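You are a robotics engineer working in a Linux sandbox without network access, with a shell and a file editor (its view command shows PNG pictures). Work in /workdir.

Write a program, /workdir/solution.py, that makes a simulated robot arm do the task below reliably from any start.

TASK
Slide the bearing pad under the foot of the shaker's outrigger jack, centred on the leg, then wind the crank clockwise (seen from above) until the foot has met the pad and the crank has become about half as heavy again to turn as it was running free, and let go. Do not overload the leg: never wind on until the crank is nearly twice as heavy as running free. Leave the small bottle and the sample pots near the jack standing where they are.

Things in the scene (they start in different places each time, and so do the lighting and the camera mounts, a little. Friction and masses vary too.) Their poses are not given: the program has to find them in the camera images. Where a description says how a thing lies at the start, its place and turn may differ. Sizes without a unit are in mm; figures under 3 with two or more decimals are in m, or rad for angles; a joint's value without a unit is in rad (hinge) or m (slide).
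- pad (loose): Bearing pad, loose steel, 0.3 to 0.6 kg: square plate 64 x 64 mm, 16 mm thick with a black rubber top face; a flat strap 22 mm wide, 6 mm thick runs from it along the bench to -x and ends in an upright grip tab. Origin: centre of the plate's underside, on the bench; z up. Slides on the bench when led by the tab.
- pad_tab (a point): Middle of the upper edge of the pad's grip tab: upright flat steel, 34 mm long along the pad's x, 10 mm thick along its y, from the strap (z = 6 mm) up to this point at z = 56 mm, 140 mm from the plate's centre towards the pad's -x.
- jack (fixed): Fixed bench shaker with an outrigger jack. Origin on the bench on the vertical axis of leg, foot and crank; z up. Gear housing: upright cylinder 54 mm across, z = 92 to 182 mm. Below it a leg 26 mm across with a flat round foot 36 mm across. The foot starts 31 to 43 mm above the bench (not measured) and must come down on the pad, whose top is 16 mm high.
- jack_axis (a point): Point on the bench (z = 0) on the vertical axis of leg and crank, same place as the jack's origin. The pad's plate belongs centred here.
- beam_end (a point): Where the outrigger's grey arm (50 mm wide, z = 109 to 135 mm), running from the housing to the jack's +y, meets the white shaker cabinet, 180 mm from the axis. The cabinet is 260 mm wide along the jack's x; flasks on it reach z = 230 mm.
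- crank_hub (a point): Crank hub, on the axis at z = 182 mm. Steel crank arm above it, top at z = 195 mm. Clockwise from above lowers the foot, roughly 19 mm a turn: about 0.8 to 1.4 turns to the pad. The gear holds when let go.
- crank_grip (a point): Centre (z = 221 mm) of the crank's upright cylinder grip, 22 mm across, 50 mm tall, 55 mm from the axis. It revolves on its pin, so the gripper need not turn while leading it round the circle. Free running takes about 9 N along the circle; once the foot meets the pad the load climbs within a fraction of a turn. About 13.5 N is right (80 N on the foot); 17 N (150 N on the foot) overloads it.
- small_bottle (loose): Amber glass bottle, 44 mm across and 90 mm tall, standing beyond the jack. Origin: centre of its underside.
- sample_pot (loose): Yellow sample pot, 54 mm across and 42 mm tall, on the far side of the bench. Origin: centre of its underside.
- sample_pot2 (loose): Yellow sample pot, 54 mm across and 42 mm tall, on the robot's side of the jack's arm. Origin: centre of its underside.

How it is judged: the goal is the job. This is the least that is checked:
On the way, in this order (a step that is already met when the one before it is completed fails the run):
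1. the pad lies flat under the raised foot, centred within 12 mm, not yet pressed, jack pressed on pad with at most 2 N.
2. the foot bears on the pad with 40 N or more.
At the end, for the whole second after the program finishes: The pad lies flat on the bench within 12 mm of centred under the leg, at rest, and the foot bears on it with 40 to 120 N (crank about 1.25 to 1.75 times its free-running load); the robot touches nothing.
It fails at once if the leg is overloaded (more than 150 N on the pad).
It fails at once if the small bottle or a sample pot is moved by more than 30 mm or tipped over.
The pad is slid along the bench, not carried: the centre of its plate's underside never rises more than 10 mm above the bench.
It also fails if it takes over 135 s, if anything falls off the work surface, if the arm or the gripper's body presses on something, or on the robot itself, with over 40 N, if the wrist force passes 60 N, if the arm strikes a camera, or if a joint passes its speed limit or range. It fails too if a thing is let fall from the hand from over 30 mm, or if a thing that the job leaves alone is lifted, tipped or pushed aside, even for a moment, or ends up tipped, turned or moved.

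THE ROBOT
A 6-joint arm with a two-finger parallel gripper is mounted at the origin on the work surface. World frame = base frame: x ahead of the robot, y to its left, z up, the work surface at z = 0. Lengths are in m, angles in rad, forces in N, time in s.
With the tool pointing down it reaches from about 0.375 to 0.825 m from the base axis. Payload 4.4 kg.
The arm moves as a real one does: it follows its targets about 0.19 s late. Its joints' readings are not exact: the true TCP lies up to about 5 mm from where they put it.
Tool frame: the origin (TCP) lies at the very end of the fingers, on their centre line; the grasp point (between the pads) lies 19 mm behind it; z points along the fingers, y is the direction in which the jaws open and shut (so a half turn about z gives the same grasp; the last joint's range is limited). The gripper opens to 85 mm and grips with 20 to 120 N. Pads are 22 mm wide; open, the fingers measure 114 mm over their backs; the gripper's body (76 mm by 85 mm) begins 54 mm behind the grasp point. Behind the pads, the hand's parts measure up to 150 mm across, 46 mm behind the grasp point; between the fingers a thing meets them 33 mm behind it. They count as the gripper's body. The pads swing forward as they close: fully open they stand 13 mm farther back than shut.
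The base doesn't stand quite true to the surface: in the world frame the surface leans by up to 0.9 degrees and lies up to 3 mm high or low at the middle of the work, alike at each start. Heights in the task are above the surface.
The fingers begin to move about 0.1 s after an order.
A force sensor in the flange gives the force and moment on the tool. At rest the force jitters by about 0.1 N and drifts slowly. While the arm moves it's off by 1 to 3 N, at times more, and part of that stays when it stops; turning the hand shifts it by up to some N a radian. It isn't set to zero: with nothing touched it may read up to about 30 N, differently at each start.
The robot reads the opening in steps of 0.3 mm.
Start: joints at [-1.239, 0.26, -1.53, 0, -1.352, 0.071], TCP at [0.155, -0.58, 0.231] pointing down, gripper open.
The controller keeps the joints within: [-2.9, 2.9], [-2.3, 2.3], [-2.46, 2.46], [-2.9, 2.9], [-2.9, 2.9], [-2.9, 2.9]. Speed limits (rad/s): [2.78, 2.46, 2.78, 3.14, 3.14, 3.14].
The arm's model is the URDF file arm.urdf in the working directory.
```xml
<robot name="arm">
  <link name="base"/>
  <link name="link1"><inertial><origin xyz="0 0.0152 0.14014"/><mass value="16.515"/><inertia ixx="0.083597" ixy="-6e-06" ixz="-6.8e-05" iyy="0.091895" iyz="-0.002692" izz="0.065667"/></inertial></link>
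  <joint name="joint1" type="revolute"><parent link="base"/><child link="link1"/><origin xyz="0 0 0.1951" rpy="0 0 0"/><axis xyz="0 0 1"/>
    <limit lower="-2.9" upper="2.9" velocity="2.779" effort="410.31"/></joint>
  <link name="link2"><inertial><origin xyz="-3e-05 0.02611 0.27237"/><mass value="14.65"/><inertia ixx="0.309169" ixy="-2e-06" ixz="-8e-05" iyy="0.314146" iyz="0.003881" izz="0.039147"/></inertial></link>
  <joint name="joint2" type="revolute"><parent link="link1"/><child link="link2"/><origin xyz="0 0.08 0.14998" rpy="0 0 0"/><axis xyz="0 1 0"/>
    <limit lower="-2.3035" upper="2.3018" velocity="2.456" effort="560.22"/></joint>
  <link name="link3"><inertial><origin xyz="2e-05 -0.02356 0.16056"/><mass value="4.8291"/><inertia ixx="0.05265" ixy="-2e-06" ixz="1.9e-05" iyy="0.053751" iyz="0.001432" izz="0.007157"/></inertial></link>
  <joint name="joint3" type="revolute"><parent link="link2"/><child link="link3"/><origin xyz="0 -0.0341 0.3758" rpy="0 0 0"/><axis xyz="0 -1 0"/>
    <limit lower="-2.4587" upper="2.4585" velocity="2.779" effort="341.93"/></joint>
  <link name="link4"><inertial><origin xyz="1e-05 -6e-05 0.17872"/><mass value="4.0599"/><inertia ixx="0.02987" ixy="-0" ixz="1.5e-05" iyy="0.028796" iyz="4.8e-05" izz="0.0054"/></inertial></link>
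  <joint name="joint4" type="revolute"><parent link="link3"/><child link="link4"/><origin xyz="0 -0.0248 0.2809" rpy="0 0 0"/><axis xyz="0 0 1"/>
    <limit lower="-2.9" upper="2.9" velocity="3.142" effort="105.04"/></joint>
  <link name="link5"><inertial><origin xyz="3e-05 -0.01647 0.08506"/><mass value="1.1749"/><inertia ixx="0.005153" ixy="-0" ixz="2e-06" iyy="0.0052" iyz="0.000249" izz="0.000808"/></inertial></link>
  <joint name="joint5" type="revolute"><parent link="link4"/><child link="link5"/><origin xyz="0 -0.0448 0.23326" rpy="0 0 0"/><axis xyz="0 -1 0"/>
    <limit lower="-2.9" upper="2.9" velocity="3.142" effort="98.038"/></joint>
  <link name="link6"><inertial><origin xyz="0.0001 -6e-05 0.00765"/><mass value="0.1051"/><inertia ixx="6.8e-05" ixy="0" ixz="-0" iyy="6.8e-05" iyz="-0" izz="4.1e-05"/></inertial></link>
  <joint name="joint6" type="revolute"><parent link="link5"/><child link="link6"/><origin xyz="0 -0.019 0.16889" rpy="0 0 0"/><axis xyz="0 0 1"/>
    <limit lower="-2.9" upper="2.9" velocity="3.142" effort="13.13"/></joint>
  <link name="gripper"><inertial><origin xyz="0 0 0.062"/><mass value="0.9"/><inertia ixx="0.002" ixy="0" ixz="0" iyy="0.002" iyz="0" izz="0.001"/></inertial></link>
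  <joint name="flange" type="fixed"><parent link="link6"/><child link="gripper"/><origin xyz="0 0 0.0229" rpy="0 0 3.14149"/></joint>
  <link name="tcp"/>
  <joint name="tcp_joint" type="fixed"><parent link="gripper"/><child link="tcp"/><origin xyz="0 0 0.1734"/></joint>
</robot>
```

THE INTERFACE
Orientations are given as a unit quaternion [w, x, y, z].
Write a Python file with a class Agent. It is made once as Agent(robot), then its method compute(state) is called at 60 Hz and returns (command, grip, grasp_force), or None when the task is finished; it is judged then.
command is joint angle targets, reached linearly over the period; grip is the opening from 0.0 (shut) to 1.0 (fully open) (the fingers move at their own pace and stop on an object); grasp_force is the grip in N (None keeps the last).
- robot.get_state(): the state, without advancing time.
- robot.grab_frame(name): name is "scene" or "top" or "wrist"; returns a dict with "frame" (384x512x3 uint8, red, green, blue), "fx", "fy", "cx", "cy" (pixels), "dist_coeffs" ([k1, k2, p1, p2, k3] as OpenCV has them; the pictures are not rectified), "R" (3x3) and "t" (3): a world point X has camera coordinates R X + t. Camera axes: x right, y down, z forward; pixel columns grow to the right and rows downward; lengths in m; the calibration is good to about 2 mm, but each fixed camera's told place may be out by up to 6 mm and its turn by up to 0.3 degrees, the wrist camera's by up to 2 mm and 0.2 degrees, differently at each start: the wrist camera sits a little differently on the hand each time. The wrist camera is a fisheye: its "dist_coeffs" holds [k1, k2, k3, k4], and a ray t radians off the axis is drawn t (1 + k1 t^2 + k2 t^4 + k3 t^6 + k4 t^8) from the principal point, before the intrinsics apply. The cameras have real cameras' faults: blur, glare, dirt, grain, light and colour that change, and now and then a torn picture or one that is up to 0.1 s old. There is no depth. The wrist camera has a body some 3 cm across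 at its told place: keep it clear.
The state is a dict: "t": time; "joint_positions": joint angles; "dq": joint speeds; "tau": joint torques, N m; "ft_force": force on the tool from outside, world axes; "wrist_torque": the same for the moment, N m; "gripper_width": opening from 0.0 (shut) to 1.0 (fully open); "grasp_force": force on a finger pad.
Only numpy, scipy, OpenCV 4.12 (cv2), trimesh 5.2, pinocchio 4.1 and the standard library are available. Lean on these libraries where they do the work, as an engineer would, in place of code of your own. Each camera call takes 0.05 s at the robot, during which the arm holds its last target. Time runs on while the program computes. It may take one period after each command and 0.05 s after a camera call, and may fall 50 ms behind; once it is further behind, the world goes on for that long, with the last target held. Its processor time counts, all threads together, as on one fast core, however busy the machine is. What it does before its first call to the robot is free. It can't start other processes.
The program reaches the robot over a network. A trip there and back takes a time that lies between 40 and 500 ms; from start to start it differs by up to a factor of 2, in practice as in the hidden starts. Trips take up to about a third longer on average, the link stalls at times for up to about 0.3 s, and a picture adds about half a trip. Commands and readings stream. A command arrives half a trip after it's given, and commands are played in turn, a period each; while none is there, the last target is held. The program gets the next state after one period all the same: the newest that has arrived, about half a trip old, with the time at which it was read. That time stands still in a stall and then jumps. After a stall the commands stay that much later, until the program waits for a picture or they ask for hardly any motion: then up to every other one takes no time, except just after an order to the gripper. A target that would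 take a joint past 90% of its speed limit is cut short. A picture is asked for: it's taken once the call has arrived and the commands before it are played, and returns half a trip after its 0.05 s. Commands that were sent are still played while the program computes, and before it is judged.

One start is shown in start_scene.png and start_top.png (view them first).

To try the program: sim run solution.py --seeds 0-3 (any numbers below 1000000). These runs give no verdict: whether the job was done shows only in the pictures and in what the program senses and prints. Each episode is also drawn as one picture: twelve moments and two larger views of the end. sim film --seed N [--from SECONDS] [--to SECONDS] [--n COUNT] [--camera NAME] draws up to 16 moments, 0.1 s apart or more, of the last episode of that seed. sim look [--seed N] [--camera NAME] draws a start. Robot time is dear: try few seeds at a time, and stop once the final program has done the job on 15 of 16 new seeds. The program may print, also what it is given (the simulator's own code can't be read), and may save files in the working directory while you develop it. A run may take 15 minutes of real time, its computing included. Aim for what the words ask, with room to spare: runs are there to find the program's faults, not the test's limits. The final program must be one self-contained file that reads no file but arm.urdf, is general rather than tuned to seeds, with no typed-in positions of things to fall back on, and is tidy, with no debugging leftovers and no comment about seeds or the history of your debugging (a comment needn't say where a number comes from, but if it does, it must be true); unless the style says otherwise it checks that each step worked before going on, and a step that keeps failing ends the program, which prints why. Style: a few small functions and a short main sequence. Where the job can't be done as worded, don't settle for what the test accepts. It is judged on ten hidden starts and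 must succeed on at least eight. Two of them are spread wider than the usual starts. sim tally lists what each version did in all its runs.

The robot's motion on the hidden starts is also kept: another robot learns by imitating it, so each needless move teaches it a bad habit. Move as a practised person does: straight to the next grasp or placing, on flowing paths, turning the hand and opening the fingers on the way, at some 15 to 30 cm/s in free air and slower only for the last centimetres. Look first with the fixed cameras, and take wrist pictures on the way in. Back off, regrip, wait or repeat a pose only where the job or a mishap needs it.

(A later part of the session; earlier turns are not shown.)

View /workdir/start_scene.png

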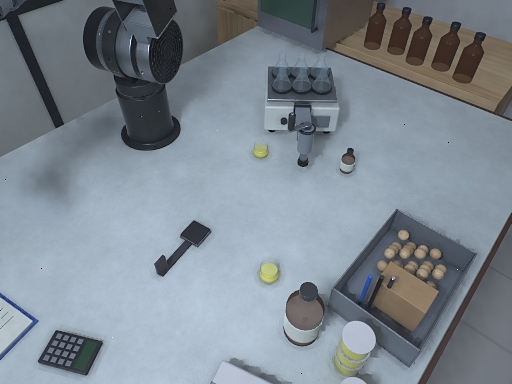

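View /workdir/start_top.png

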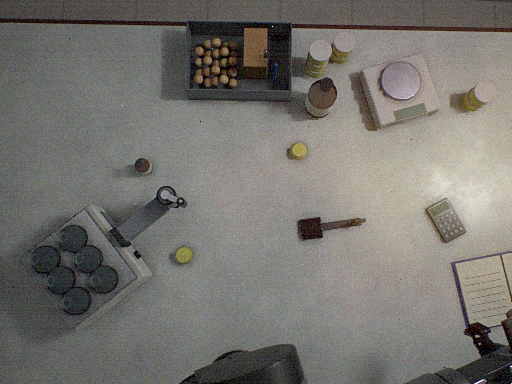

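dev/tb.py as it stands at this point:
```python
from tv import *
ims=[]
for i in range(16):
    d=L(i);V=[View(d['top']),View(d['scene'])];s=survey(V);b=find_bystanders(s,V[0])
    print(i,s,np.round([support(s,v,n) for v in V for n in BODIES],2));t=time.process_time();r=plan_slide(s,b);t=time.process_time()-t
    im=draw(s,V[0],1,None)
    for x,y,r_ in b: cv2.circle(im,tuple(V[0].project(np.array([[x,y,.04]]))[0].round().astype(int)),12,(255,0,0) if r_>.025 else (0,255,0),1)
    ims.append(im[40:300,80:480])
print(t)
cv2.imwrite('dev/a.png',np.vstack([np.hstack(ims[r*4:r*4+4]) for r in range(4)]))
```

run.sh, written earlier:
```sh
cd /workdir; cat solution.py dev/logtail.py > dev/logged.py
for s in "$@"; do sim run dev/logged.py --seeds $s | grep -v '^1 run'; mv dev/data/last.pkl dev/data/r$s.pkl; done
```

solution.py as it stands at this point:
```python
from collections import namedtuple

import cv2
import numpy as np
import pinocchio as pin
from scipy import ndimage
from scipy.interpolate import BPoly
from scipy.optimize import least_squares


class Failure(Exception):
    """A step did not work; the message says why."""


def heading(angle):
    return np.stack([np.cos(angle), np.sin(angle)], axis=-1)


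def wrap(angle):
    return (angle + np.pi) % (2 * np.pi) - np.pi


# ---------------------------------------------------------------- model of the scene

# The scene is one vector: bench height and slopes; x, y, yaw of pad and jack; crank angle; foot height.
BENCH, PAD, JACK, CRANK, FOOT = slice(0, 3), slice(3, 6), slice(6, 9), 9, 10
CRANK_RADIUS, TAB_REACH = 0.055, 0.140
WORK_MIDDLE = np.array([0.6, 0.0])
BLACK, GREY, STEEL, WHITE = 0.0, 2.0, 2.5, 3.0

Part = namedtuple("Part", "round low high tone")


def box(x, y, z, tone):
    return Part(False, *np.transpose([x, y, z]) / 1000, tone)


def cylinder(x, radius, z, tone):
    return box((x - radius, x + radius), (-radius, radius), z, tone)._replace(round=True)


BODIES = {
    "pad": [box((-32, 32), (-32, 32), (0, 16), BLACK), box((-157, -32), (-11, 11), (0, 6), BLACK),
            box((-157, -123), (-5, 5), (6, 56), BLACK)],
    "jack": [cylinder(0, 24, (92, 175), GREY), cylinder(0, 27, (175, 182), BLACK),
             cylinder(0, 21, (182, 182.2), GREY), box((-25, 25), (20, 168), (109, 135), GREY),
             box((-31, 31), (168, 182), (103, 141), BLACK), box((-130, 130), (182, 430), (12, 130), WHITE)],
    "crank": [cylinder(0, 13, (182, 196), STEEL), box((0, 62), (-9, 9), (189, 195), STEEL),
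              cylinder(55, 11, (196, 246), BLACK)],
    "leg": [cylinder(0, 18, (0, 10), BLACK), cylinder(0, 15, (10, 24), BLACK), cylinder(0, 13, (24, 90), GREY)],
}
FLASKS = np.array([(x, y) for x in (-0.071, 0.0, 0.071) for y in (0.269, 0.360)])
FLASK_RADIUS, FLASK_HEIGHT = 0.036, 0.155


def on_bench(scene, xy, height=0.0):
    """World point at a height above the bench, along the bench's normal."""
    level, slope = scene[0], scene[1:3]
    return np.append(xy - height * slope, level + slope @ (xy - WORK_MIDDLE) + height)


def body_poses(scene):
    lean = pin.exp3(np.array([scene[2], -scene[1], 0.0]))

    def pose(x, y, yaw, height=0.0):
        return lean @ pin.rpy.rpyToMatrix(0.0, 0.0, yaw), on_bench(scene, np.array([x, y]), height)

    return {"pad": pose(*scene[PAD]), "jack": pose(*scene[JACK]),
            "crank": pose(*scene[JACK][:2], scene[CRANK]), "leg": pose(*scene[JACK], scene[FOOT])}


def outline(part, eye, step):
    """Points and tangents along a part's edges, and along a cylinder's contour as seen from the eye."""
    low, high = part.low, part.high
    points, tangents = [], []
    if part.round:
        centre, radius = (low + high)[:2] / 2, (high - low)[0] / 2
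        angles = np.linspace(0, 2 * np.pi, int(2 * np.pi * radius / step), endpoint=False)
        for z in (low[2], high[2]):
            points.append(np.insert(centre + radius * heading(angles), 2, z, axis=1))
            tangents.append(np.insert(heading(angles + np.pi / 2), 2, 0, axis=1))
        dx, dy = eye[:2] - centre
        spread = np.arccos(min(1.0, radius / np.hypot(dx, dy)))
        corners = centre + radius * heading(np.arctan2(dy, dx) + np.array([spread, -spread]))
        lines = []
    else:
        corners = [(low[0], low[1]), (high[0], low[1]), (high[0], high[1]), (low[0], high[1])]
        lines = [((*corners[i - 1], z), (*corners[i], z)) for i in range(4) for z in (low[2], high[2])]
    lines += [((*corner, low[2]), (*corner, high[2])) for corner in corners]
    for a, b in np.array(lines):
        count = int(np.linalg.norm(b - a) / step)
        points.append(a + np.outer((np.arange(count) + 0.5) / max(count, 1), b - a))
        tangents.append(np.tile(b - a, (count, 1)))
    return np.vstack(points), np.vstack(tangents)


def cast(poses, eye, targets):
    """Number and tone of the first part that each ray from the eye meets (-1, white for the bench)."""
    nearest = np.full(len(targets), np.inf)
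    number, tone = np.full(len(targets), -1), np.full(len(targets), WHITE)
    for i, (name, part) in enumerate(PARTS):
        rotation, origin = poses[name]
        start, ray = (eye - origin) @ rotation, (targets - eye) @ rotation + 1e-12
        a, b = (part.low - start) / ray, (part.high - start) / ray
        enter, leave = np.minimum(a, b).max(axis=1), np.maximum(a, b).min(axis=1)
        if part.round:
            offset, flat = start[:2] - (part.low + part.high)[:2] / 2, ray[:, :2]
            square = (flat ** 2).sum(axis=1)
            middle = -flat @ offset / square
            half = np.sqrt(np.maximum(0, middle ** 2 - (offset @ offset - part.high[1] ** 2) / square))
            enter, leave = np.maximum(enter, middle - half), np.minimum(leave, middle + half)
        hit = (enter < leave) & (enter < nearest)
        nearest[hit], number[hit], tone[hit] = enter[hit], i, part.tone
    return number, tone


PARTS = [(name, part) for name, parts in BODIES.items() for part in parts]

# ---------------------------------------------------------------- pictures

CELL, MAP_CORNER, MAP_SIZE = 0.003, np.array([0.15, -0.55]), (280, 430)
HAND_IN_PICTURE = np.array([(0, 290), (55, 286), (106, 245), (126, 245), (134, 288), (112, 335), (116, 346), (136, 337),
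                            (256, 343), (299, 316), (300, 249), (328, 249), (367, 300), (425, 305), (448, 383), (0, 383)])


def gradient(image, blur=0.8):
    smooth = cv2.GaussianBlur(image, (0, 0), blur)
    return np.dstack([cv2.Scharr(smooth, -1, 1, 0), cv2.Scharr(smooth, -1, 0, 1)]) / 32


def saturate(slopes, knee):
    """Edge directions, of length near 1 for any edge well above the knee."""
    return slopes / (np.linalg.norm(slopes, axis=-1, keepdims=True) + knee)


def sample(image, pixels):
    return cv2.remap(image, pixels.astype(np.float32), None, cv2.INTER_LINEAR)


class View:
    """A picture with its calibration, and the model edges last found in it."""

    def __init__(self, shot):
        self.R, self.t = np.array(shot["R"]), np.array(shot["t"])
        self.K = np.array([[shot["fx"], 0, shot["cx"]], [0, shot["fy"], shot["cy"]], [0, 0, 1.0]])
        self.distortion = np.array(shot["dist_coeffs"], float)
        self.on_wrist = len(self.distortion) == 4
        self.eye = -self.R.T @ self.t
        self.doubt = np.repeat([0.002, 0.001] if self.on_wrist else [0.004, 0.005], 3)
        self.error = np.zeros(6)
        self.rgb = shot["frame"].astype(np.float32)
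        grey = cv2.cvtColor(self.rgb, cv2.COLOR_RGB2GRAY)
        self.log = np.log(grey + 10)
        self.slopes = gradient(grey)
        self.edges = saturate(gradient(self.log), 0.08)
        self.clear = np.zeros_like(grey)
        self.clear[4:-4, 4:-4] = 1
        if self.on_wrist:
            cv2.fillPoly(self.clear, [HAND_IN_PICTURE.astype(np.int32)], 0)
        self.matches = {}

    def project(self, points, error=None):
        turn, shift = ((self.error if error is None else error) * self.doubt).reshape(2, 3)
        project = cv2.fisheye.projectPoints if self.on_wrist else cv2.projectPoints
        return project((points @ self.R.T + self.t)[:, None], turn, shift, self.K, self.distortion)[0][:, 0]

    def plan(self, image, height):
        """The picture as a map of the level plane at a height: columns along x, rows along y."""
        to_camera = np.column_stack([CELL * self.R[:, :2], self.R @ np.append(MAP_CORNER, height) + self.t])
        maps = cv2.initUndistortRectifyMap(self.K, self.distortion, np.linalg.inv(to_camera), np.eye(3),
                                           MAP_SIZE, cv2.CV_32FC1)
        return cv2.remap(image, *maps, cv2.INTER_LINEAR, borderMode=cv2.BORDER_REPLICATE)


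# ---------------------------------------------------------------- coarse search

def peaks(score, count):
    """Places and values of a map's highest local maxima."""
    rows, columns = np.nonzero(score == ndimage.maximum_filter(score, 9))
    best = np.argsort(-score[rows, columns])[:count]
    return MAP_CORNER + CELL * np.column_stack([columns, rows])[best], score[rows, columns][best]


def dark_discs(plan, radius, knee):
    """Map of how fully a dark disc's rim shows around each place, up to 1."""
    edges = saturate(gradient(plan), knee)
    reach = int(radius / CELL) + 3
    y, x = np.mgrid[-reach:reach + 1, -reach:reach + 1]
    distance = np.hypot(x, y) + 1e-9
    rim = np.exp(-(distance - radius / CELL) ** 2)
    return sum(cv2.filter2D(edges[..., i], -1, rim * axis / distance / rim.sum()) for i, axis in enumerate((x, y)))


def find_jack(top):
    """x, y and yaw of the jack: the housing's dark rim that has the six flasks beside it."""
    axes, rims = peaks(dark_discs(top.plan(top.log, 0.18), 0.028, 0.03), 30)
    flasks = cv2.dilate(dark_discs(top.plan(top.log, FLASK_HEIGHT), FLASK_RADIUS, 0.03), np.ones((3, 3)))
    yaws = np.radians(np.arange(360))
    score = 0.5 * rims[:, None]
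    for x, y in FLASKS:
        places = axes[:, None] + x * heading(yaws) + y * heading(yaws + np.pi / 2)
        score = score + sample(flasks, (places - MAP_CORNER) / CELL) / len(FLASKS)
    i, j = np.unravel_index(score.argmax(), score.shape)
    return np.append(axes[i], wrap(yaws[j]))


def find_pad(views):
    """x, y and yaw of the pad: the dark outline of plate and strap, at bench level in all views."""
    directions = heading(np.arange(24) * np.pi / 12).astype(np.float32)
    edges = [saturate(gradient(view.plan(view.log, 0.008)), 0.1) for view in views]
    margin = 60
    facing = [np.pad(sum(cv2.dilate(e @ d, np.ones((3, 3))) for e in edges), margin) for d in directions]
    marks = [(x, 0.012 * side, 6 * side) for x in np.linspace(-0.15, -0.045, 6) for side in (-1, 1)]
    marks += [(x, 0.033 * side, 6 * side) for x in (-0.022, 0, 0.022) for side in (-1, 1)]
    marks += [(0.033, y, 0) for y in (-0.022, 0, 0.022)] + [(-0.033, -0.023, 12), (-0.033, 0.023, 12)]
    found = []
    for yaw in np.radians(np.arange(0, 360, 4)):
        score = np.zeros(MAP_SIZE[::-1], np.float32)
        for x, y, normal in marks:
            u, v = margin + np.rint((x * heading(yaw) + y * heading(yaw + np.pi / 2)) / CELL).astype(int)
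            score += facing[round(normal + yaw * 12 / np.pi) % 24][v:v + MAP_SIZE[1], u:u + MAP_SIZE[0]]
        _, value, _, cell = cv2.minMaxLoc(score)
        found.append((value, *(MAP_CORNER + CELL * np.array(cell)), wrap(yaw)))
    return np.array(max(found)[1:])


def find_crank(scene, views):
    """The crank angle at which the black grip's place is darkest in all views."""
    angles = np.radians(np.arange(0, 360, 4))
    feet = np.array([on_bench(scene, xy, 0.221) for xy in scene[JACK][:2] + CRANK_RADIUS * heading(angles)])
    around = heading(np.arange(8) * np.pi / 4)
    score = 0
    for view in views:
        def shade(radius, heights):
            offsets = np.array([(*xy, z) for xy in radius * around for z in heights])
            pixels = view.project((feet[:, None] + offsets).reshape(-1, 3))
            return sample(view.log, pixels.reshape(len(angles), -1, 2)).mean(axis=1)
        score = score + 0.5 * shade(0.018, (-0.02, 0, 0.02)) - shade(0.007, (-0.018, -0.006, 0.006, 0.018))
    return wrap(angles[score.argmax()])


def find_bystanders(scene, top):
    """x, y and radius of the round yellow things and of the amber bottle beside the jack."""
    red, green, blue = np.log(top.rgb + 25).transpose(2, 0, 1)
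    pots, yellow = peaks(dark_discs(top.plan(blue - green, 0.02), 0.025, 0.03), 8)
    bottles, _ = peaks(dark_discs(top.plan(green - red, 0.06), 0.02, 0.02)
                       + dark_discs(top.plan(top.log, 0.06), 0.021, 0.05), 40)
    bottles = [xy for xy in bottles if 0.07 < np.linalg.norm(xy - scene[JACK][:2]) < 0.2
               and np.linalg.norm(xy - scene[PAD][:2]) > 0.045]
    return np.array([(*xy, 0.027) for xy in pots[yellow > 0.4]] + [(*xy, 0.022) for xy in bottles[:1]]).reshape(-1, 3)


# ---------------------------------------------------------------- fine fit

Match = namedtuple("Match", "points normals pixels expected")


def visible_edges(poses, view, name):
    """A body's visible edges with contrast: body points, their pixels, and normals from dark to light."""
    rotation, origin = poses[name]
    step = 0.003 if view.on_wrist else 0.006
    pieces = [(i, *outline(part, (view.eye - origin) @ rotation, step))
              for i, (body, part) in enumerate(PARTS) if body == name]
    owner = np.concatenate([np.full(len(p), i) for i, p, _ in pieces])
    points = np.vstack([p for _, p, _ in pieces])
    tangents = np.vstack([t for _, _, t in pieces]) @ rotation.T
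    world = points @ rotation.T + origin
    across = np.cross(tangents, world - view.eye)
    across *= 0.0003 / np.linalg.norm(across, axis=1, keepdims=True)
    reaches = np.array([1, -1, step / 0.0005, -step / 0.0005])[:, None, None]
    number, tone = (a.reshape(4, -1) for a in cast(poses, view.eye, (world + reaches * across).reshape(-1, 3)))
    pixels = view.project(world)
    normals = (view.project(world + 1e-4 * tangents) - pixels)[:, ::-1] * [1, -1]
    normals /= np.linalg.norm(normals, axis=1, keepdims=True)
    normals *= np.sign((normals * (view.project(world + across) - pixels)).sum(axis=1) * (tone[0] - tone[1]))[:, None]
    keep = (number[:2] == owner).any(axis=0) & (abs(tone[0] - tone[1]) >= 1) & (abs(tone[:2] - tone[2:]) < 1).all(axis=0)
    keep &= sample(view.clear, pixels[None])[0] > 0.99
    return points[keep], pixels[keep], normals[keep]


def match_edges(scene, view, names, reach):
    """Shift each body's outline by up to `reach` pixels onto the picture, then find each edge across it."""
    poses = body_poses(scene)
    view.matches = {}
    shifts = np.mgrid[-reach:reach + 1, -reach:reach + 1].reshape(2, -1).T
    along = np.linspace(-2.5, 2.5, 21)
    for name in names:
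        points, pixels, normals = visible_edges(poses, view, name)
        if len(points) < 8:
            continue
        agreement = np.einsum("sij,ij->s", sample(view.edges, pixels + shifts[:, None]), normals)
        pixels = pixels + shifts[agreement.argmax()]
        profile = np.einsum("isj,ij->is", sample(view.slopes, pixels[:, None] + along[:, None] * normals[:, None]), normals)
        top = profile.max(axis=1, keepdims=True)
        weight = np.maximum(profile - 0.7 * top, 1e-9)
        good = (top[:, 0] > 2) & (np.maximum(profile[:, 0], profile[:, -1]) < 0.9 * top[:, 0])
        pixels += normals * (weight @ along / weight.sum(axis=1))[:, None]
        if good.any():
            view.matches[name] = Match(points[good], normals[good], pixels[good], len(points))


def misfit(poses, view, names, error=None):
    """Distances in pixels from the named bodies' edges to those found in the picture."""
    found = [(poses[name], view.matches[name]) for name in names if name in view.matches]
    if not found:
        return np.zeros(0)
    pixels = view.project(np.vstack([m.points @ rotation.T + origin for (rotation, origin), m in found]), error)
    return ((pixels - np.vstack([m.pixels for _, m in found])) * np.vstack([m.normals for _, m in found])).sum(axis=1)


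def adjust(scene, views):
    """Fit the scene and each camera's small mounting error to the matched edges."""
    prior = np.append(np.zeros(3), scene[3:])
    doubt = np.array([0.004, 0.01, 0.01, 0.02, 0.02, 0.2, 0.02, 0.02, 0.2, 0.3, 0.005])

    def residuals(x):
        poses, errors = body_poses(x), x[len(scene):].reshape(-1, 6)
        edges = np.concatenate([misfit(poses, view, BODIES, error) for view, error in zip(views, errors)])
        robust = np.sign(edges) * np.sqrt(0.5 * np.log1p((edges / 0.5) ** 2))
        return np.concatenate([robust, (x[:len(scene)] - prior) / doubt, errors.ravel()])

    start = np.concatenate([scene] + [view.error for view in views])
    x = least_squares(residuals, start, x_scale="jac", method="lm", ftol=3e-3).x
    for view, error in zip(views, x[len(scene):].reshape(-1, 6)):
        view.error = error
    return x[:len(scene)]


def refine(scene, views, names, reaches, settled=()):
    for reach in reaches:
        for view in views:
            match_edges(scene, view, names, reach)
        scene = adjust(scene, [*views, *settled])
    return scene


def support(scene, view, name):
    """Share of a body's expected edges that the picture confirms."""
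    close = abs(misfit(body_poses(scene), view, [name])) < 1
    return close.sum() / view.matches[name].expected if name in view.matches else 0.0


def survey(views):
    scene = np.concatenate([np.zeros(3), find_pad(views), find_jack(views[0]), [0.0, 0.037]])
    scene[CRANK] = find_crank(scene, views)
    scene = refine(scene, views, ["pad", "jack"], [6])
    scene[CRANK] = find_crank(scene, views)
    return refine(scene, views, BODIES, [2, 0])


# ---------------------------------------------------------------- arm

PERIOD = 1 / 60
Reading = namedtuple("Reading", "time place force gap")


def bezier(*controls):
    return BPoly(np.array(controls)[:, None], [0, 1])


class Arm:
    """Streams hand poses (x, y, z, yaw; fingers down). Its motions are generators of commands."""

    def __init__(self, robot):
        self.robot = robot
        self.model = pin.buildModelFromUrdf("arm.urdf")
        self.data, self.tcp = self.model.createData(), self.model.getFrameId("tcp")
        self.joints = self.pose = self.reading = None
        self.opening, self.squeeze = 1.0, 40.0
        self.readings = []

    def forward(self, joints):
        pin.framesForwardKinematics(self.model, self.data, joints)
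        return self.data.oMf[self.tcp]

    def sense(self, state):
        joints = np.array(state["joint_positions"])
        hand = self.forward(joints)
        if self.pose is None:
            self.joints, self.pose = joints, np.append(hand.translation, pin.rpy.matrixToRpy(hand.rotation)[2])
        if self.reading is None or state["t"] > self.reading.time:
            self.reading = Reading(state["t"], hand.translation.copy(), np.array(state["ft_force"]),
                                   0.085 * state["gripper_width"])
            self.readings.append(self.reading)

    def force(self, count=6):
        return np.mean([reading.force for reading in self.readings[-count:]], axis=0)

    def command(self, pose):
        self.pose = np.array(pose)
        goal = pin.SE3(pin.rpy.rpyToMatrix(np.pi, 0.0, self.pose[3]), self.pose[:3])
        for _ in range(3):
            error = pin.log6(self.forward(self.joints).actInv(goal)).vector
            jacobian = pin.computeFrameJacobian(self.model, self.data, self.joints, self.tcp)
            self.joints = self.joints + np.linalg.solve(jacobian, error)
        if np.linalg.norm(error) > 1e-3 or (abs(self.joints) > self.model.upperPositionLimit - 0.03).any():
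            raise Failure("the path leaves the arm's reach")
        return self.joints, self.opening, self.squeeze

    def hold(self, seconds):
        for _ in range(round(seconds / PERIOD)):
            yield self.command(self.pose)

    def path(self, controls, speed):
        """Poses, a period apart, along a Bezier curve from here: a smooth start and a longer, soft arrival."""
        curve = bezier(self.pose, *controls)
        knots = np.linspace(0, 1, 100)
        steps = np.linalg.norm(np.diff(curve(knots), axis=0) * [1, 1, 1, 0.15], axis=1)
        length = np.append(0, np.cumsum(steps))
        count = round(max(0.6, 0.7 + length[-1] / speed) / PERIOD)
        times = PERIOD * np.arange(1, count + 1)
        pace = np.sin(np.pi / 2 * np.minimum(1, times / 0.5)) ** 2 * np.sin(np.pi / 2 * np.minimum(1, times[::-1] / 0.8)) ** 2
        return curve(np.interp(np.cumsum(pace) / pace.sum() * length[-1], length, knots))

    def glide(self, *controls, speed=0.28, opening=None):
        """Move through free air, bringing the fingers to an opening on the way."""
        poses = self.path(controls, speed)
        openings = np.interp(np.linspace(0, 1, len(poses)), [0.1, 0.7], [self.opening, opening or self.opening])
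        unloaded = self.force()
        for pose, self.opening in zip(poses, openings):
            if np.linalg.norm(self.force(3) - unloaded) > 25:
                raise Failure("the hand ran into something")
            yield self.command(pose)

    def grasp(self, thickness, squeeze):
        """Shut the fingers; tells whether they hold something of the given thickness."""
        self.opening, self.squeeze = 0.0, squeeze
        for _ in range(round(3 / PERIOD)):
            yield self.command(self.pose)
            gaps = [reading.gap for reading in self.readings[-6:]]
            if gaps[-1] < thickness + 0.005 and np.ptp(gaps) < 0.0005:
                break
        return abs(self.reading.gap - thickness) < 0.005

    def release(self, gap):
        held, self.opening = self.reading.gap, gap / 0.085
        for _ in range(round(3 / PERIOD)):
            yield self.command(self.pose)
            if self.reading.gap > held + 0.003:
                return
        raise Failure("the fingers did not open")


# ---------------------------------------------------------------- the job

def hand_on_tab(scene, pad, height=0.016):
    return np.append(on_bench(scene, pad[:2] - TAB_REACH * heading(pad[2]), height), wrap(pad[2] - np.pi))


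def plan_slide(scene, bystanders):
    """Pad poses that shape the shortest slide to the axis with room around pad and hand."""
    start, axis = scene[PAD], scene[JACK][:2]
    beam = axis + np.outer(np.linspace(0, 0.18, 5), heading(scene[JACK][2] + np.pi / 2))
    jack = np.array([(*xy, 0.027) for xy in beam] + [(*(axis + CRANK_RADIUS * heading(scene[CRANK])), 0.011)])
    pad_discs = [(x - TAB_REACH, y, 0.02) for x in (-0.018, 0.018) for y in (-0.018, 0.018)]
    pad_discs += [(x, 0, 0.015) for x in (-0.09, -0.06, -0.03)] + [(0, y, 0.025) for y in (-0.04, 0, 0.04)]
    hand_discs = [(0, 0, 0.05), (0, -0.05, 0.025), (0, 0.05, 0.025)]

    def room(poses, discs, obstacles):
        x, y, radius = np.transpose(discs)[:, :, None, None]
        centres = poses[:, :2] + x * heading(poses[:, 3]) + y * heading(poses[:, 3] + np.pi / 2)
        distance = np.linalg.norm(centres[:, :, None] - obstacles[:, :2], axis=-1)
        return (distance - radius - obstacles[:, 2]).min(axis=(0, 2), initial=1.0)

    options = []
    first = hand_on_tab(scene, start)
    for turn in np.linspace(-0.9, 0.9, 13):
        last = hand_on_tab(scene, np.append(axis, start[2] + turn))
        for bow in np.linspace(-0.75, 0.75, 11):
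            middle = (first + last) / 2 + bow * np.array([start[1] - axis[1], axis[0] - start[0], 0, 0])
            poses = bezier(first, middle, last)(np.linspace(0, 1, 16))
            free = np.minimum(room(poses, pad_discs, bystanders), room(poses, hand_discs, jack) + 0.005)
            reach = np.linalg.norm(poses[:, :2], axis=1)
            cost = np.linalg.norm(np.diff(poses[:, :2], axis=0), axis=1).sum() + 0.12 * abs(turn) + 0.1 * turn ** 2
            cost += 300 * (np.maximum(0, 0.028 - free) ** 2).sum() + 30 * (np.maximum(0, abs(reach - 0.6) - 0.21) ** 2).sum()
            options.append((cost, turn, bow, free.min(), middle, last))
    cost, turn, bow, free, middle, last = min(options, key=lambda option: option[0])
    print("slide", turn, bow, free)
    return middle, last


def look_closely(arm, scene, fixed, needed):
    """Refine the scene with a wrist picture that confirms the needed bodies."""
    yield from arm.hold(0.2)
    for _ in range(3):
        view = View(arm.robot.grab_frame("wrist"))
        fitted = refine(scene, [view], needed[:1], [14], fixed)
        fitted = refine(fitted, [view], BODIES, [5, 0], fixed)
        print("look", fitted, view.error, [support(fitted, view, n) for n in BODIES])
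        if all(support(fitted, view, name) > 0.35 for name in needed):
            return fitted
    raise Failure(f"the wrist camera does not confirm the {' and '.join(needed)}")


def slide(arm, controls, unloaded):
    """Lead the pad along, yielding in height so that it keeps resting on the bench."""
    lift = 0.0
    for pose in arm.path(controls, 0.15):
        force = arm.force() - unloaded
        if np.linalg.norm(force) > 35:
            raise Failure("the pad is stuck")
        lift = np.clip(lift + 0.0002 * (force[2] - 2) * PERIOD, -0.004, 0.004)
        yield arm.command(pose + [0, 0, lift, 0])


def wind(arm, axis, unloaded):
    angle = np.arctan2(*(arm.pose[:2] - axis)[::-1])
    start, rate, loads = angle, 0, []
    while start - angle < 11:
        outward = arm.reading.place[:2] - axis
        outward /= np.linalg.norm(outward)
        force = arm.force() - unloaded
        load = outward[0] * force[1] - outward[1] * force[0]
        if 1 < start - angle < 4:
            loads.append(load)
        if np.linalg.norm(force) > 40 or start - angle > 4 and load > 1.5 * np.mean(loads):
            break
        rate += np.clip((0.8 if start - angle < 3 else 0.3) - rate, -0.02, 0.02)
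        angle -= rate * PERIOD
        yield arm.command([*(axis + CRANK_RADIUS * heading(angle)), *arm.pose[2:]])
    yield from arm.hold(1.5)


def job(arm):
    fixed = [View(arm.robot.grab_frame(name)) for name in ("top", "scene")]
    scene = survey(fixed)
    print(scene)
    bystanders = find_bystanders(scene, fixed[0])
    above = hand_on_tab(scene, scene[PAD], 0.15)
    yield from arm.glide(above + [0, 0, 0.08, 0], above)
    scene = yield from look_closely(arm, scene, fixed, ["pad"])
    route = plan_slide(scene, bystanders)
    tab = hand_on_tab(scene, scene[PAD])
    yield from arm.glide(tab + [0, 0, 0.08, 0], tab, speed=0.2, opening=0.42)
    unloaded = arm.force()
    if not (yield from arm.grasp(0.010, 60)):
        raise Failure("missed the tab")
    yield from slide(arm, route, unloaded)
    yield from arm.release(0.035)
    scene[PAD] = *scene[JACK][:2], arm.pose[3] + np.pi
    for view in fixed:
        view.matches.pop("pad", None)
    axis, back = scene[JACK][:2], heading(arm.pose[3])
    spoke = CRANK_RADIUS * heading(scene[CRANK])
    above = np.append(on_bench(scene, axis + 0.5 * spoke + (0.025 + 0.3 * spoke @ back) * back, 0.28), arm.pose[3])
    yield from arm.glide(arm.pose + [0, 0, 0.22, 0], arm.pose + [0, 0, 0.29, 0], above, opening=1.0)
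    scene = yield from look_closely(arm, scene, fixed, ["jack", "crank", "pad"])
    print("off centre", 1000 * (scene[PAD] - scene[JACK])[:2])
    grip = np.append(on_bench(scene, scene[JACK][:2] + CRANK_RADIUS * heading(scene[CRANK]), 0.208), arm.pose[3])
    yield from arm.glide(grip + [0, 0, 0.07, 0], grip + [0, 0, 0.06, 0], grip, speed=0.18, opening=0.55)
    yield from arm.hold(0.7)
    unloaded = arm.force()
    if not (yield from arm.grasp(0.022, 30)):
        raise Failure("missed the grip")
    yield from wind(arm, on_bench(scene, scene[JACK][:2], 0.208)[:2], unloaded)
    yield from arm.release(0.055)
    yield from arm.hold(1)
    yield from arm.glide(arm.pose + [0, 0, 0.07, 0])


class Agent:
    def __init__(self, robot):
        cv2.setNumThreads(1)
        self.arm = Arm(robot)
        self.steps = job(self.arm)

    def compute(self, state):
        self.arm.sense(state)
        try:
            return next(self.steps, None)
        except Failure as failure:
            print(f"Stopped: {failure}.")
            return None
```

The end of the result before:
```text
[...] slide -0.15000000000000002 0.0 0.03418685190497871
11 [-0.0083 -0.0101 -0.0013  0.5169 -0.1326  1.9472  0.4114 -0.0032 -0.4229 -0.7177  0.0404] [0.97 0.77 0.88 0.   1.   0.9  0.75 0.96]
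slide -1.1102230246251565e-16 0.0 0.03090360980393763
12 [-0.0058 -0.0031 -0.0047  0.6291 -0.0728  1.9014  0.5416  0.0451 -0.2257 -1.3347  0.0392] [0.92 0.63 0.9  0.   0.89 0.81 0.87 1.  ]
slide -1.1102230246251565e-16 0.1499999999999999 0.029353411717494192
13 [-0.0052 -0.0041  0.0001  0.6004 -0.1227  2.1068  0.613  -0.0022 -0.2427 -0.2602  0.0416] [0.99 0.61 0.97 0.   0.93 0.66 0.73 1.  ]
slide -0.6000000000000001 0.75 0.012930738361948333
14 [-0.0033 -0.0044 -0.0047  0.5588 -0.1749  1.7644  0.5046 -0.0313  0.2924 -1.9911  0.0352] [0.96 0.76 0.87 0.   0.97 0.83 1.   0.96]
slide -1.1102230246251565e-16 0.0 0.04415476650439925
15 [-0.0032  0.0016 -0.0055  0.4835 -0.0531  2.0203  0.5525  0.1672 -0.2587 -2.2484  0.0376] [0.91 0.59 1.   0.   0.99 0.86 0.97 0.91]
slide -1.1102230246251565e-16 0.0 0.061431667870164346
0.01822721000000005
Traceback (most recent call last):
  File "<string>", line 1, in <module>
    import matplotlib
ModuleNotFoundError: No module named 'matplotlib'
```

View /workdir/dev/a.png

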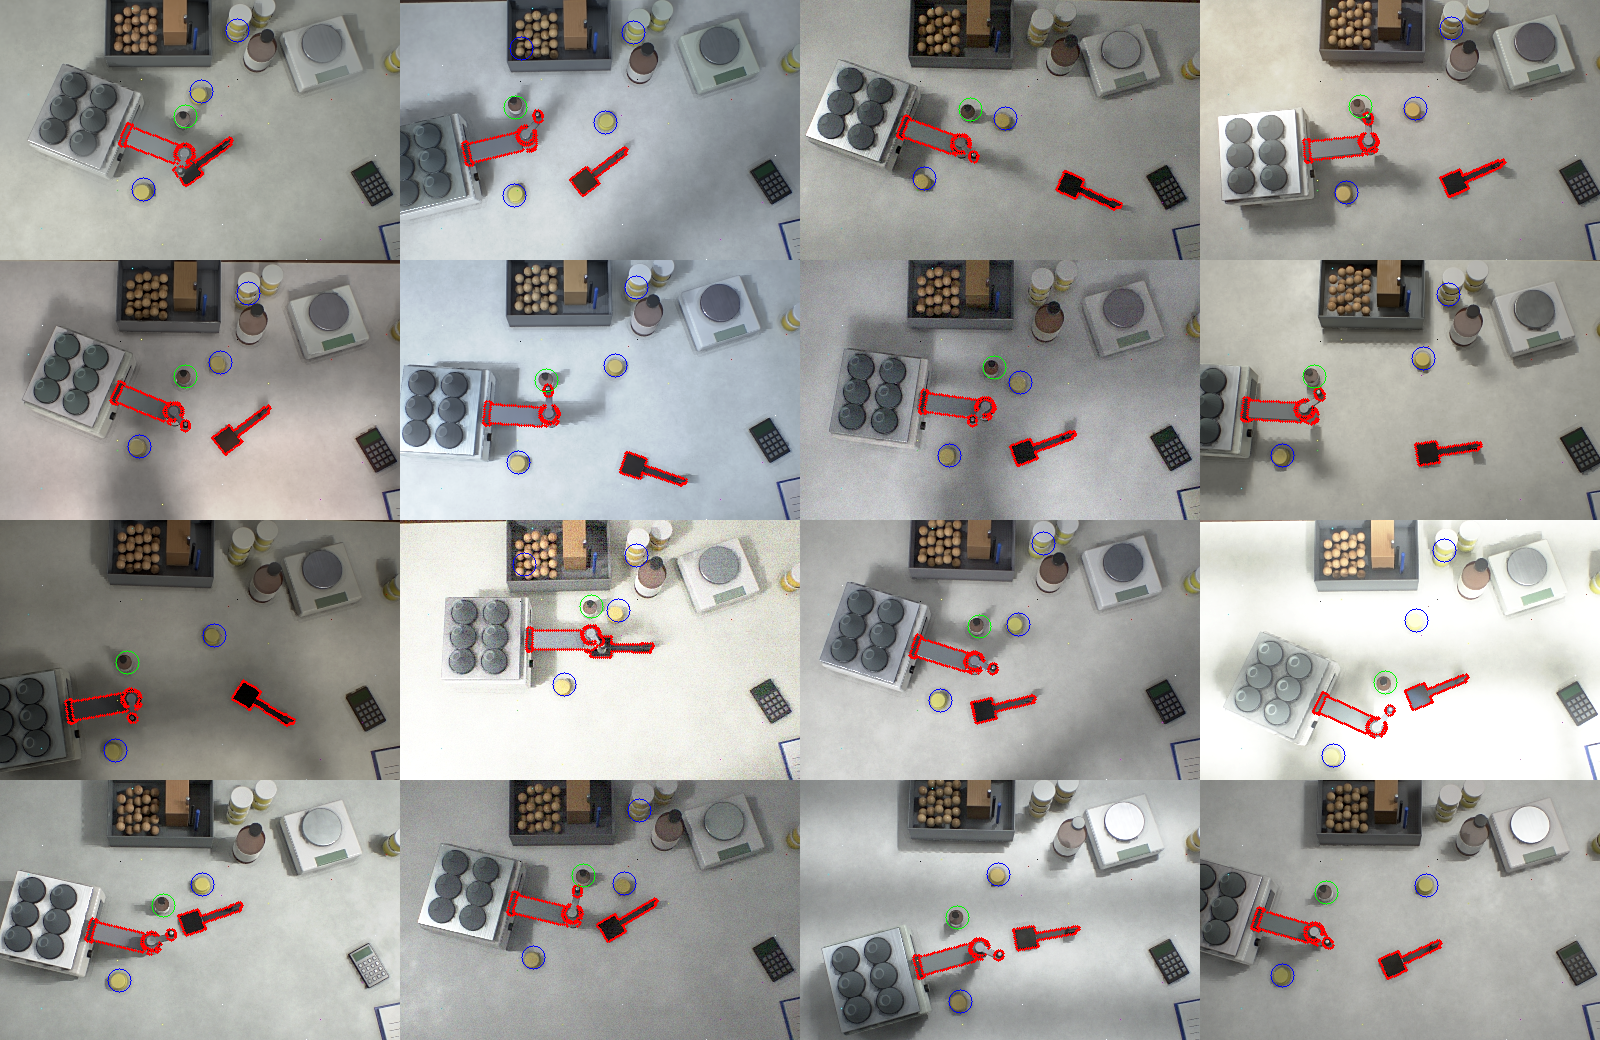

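```bash
cd /workdir; python - <<'E'
s=open('solution.py').read()
s=s.replace(".min(axis=(0, 2), initial=1.0)",".min(axis=0)")
s=s.replace("np.minimum(room(poses, pad_discs, bystanders), room(poses, hand_discs, jack) + 0.005)","np.hstack([room(poses, pad_discs, bystanders), room(poses, hand_discs, jack)])")
s=s.replace("300 * (np.maximum(0, 0.028 - free) ** 2).sum()","1500 * (np.maximum(0, np.minimum(free[0], 0.025) - free.min(axis=0)) ** 2).sum()")
s=s.replace("""        to_camera = np.column_stack([CELL * self.R[:, :2], self.R @ np.append(MAP_CORNER, height) + self.t])
""","""        turn, shift = (self.error * self.doubt).reshape(2, 3)
        corner = self.R @ np.append(MAP_CORNER, height) + self.t + shift
        to_camera = pin.exp3(turn) @ np.column_stack([CELL * self.R[:, :2], corner])
""")
open('solution.py','w').write(s)
E
python dev/tb.py | grep slide
cat > dev/pl.py <<'E'
import pickle,sys,numpy as np,cv2
np.set_printoptions(precision=3,suppress=True,linewidth=200)
C=[(0,0,220),(0,150,0),(220,0,0),(0,0,0),(200,0,200),(0,160,220)]
def plot(x,ys,title,W=900,H=300,lim=None):
    im=np.full((H,W,3),255,np.uint8);ys=np.atleast_2d(ys);lo,hi=lim or (ys.min()-1e-6,ys.max()+1e-6);a,b=x.min(),x.max()
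    X=lambda v:45+(v-a)/(b-a)*(W-55);Y=lambda v:H-20-(v-lo)/(hi-lo)*(H-40)
    def ticks(l,h):
        s=10**np.floor(np.log10((h-l)/6));s*=[1,2,5][np.searchsorted([2,5],(h-l)/6/s)];return np.arange(np.ceil(l/s),np.floor(h/s)+1)*s
    for v in ticks(lo,hi): cv2.line(im,(45,int(Y(v))),(W,int(Y(v))),(220,)*3);cv2.putText(im,f'{v:g}',(2,int(Y(v))+4),0,.4,(0,0,0))
    for v in ticks(a,b): cv2.line(im,(int(X(v)),0),(int(X(v)),H-20),(220,)*3);cv2.putText(im,f'{v:g}',(int(X(v))-8,H-5),0,.4,(0,0,0))
    for y,c in zip(ys,C): cv2.polylines(im,[np.c_[X(x),Y(y)].astype(np.int32)],False,c,1,cv2.LINE_AA)
    cv2.putText(im,title,(60,14),0,.5,(0,0,0));return im
def load(s):
    d=pickle.load(open(f'dev/data/r{s}.pkl','rb'));S=d['s']
    g=lambda k:np.array([r[0][k] for r in S])
    return dict(t=g('t'),F=g('ft_force'),M=g('wrist_torque'),w=g('gripper_width'),gf=g('grasp_force'),q=g('joint_positions'),dq=g('dq'),tau=g('tau'),cmd=np.array([r[1] for r in S]),p=np.array([r[2] for r in S]),ph=np.array([r[3] for r in S]),f=d['f'],end=d['end'])
def crank(d):
    i=np.nonzero(['wind' in p and 'grasp' not in p for p in d['ph']])[0];j=max(k for k in range(i[0]) if 'grasp' not in d['ph'][k])
    c=d['cmd'][i,:2];ax=np.linalg.lstsq(np.c_[2*c,np.ones(len(c))],(c**2).sum(1),rcond=None)[0][:2]
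    i=np.arange(j,len(d['t']));F=d['F'][i]-d['F'][j:j+10].mean(0);M=d['M'][i]-d['M'][j:j+10].mean(0);r=d['p'][i,:2]-ax;a=np.unwrap(np.arctan2(r[:,1],r[:,0]))
    co,si=np.cos(a),np.sin(a);G=np.c_[-M[:,1],M[:,0]]/.158
    return i,a[0]-a,co*F[:,1]-si*F[:,0],co*F[:,0]+si*F[:,1],F[:,2],co*G[:,1]-si*G[:,0],np.hypot(*r.T),np.hypot(*(d['cmd'][i,:2]-ax).T)
if __name__=='__main__':
  cols=[]
  for s in sys.argv[1:]:
    d=load(s);t=d['t'];W=1800//len(sys.argv[1:])
    print([(round(float(t[k]),1),str(d['ph'][k][4:])) for k in range(len(t)) if k==0 or d['ph'][k]!=d['ph'][k-1]])
    i,a,ft,fr,fz,gt,r,rc=crank(d)
    cols.append(np.vstack([plot(t,(d['F']-d['F'][0]).T,s+' F',W),plot(t,[d['w']*85,d['gf']],'gap, grip',W,200),plot(t[i],[ft,fr,fz,gt],'tan rad z tan(M)',W,400),plot(a,[ft,fr,fz,gt],'vs angle',W,400),plot(a,[r*1e3,rc*1e3],'radius meas, cmd',W,200)]))
  cv2.imwrite('dev/a.png',np.hstack(cols))
E
bash dev/run.sh 4; python dev/pl.py 4
```

View /workdir/dev/a.png

```text
slide -0.15000000000000002 0.0 0.06177613154822376
slide -0.15000000000000002 0.30000000000000004 0.012314544455500332
slide -1.1102230246251565e-16 0.0 0.032463241666153914
slide -0.45000000000000007 0.0 0.03597353103357406
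slide -0.15000000000000002 0.0 0.02960801155285513
slide -1.1102230246251565e-16 0.0 0.0609889478323374
slide -0.45000000000000007 0.0 0.029112261370656287
slide -1.1102230246251565e-16 0.0 0.03353239777637805
slide -1.1102230246251565e-16 0.0 0.05243838708799148
slide -1.1102230246251565e-16 0.0 0.03715738131429763
slide -0.15000000000000002 0.0 0.035126992690223166
slide -1.1102230246251565e-16 0.0 0.0306459930181782
slide -1.1102230246251565e-16 0.0 0.02435341171749419
slide -0.45000000000000007 0.44999999999999996 0.011896811113353462
slide -1.1102230246251565e-16 0.0 0.03915476650439925
slide -1.1102230246251565e-16 0.0 0.06279796905618218
seed 4: ran (12.07 s, 0.41 s of it while the program computed)
  peaks (forces smoothed over 0.04 s; joint_speed as a share of its limit): {'wrist_N': 17.36, 'joint_speed': 0.16}
  printed:
    [-0.0049 -0.004  -0.0028  0.516  -0.16    2.233   0.5695  0.0032 -0.3727 -2.5159  0.0344]
    look [-0.0089 -0.0093 -0.004   0.5167 -0.1621  2.232   0.5693  0.0013 -0.3744 -2.5147  0.0337] [ 0.2903  0.5176  0.2105 -0.0269 -0.1795  0.3807] [np.float64(0.759090909090909), 0.0, 0.0, 0.0]
    slide -0.15000000000000002 0.0 0.029325185447699163
    Stopped: missed the tab.
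seed 4 drawn, picture: /workdir/pics/film_18_4.png
[(0.0, 'glide'), (4.2, 'look_closely/hold'), (4.4, 'glide'), (6.7, 'grasp'), (9.7, '')]
Traceback (most recent call last):
  File "/workdir/dev/pl.py", line 28, in <module>
    i,a,ft,fr,fz,gt,r,rc=crank(d)
                         ~~~~~^^^
  File "/workdir/dev/pl.py", line 18, in crank
    i=np.nonzero(['wind' in p and 'grasp' not in p for p in d['ph']])[0];j=max(k for k in range(i[0]) if 'grasp' not in d['ph'][k])
                                                                                                ~^^^
IndexError: index 0 is out of bounds for axis 0 with size 0
```

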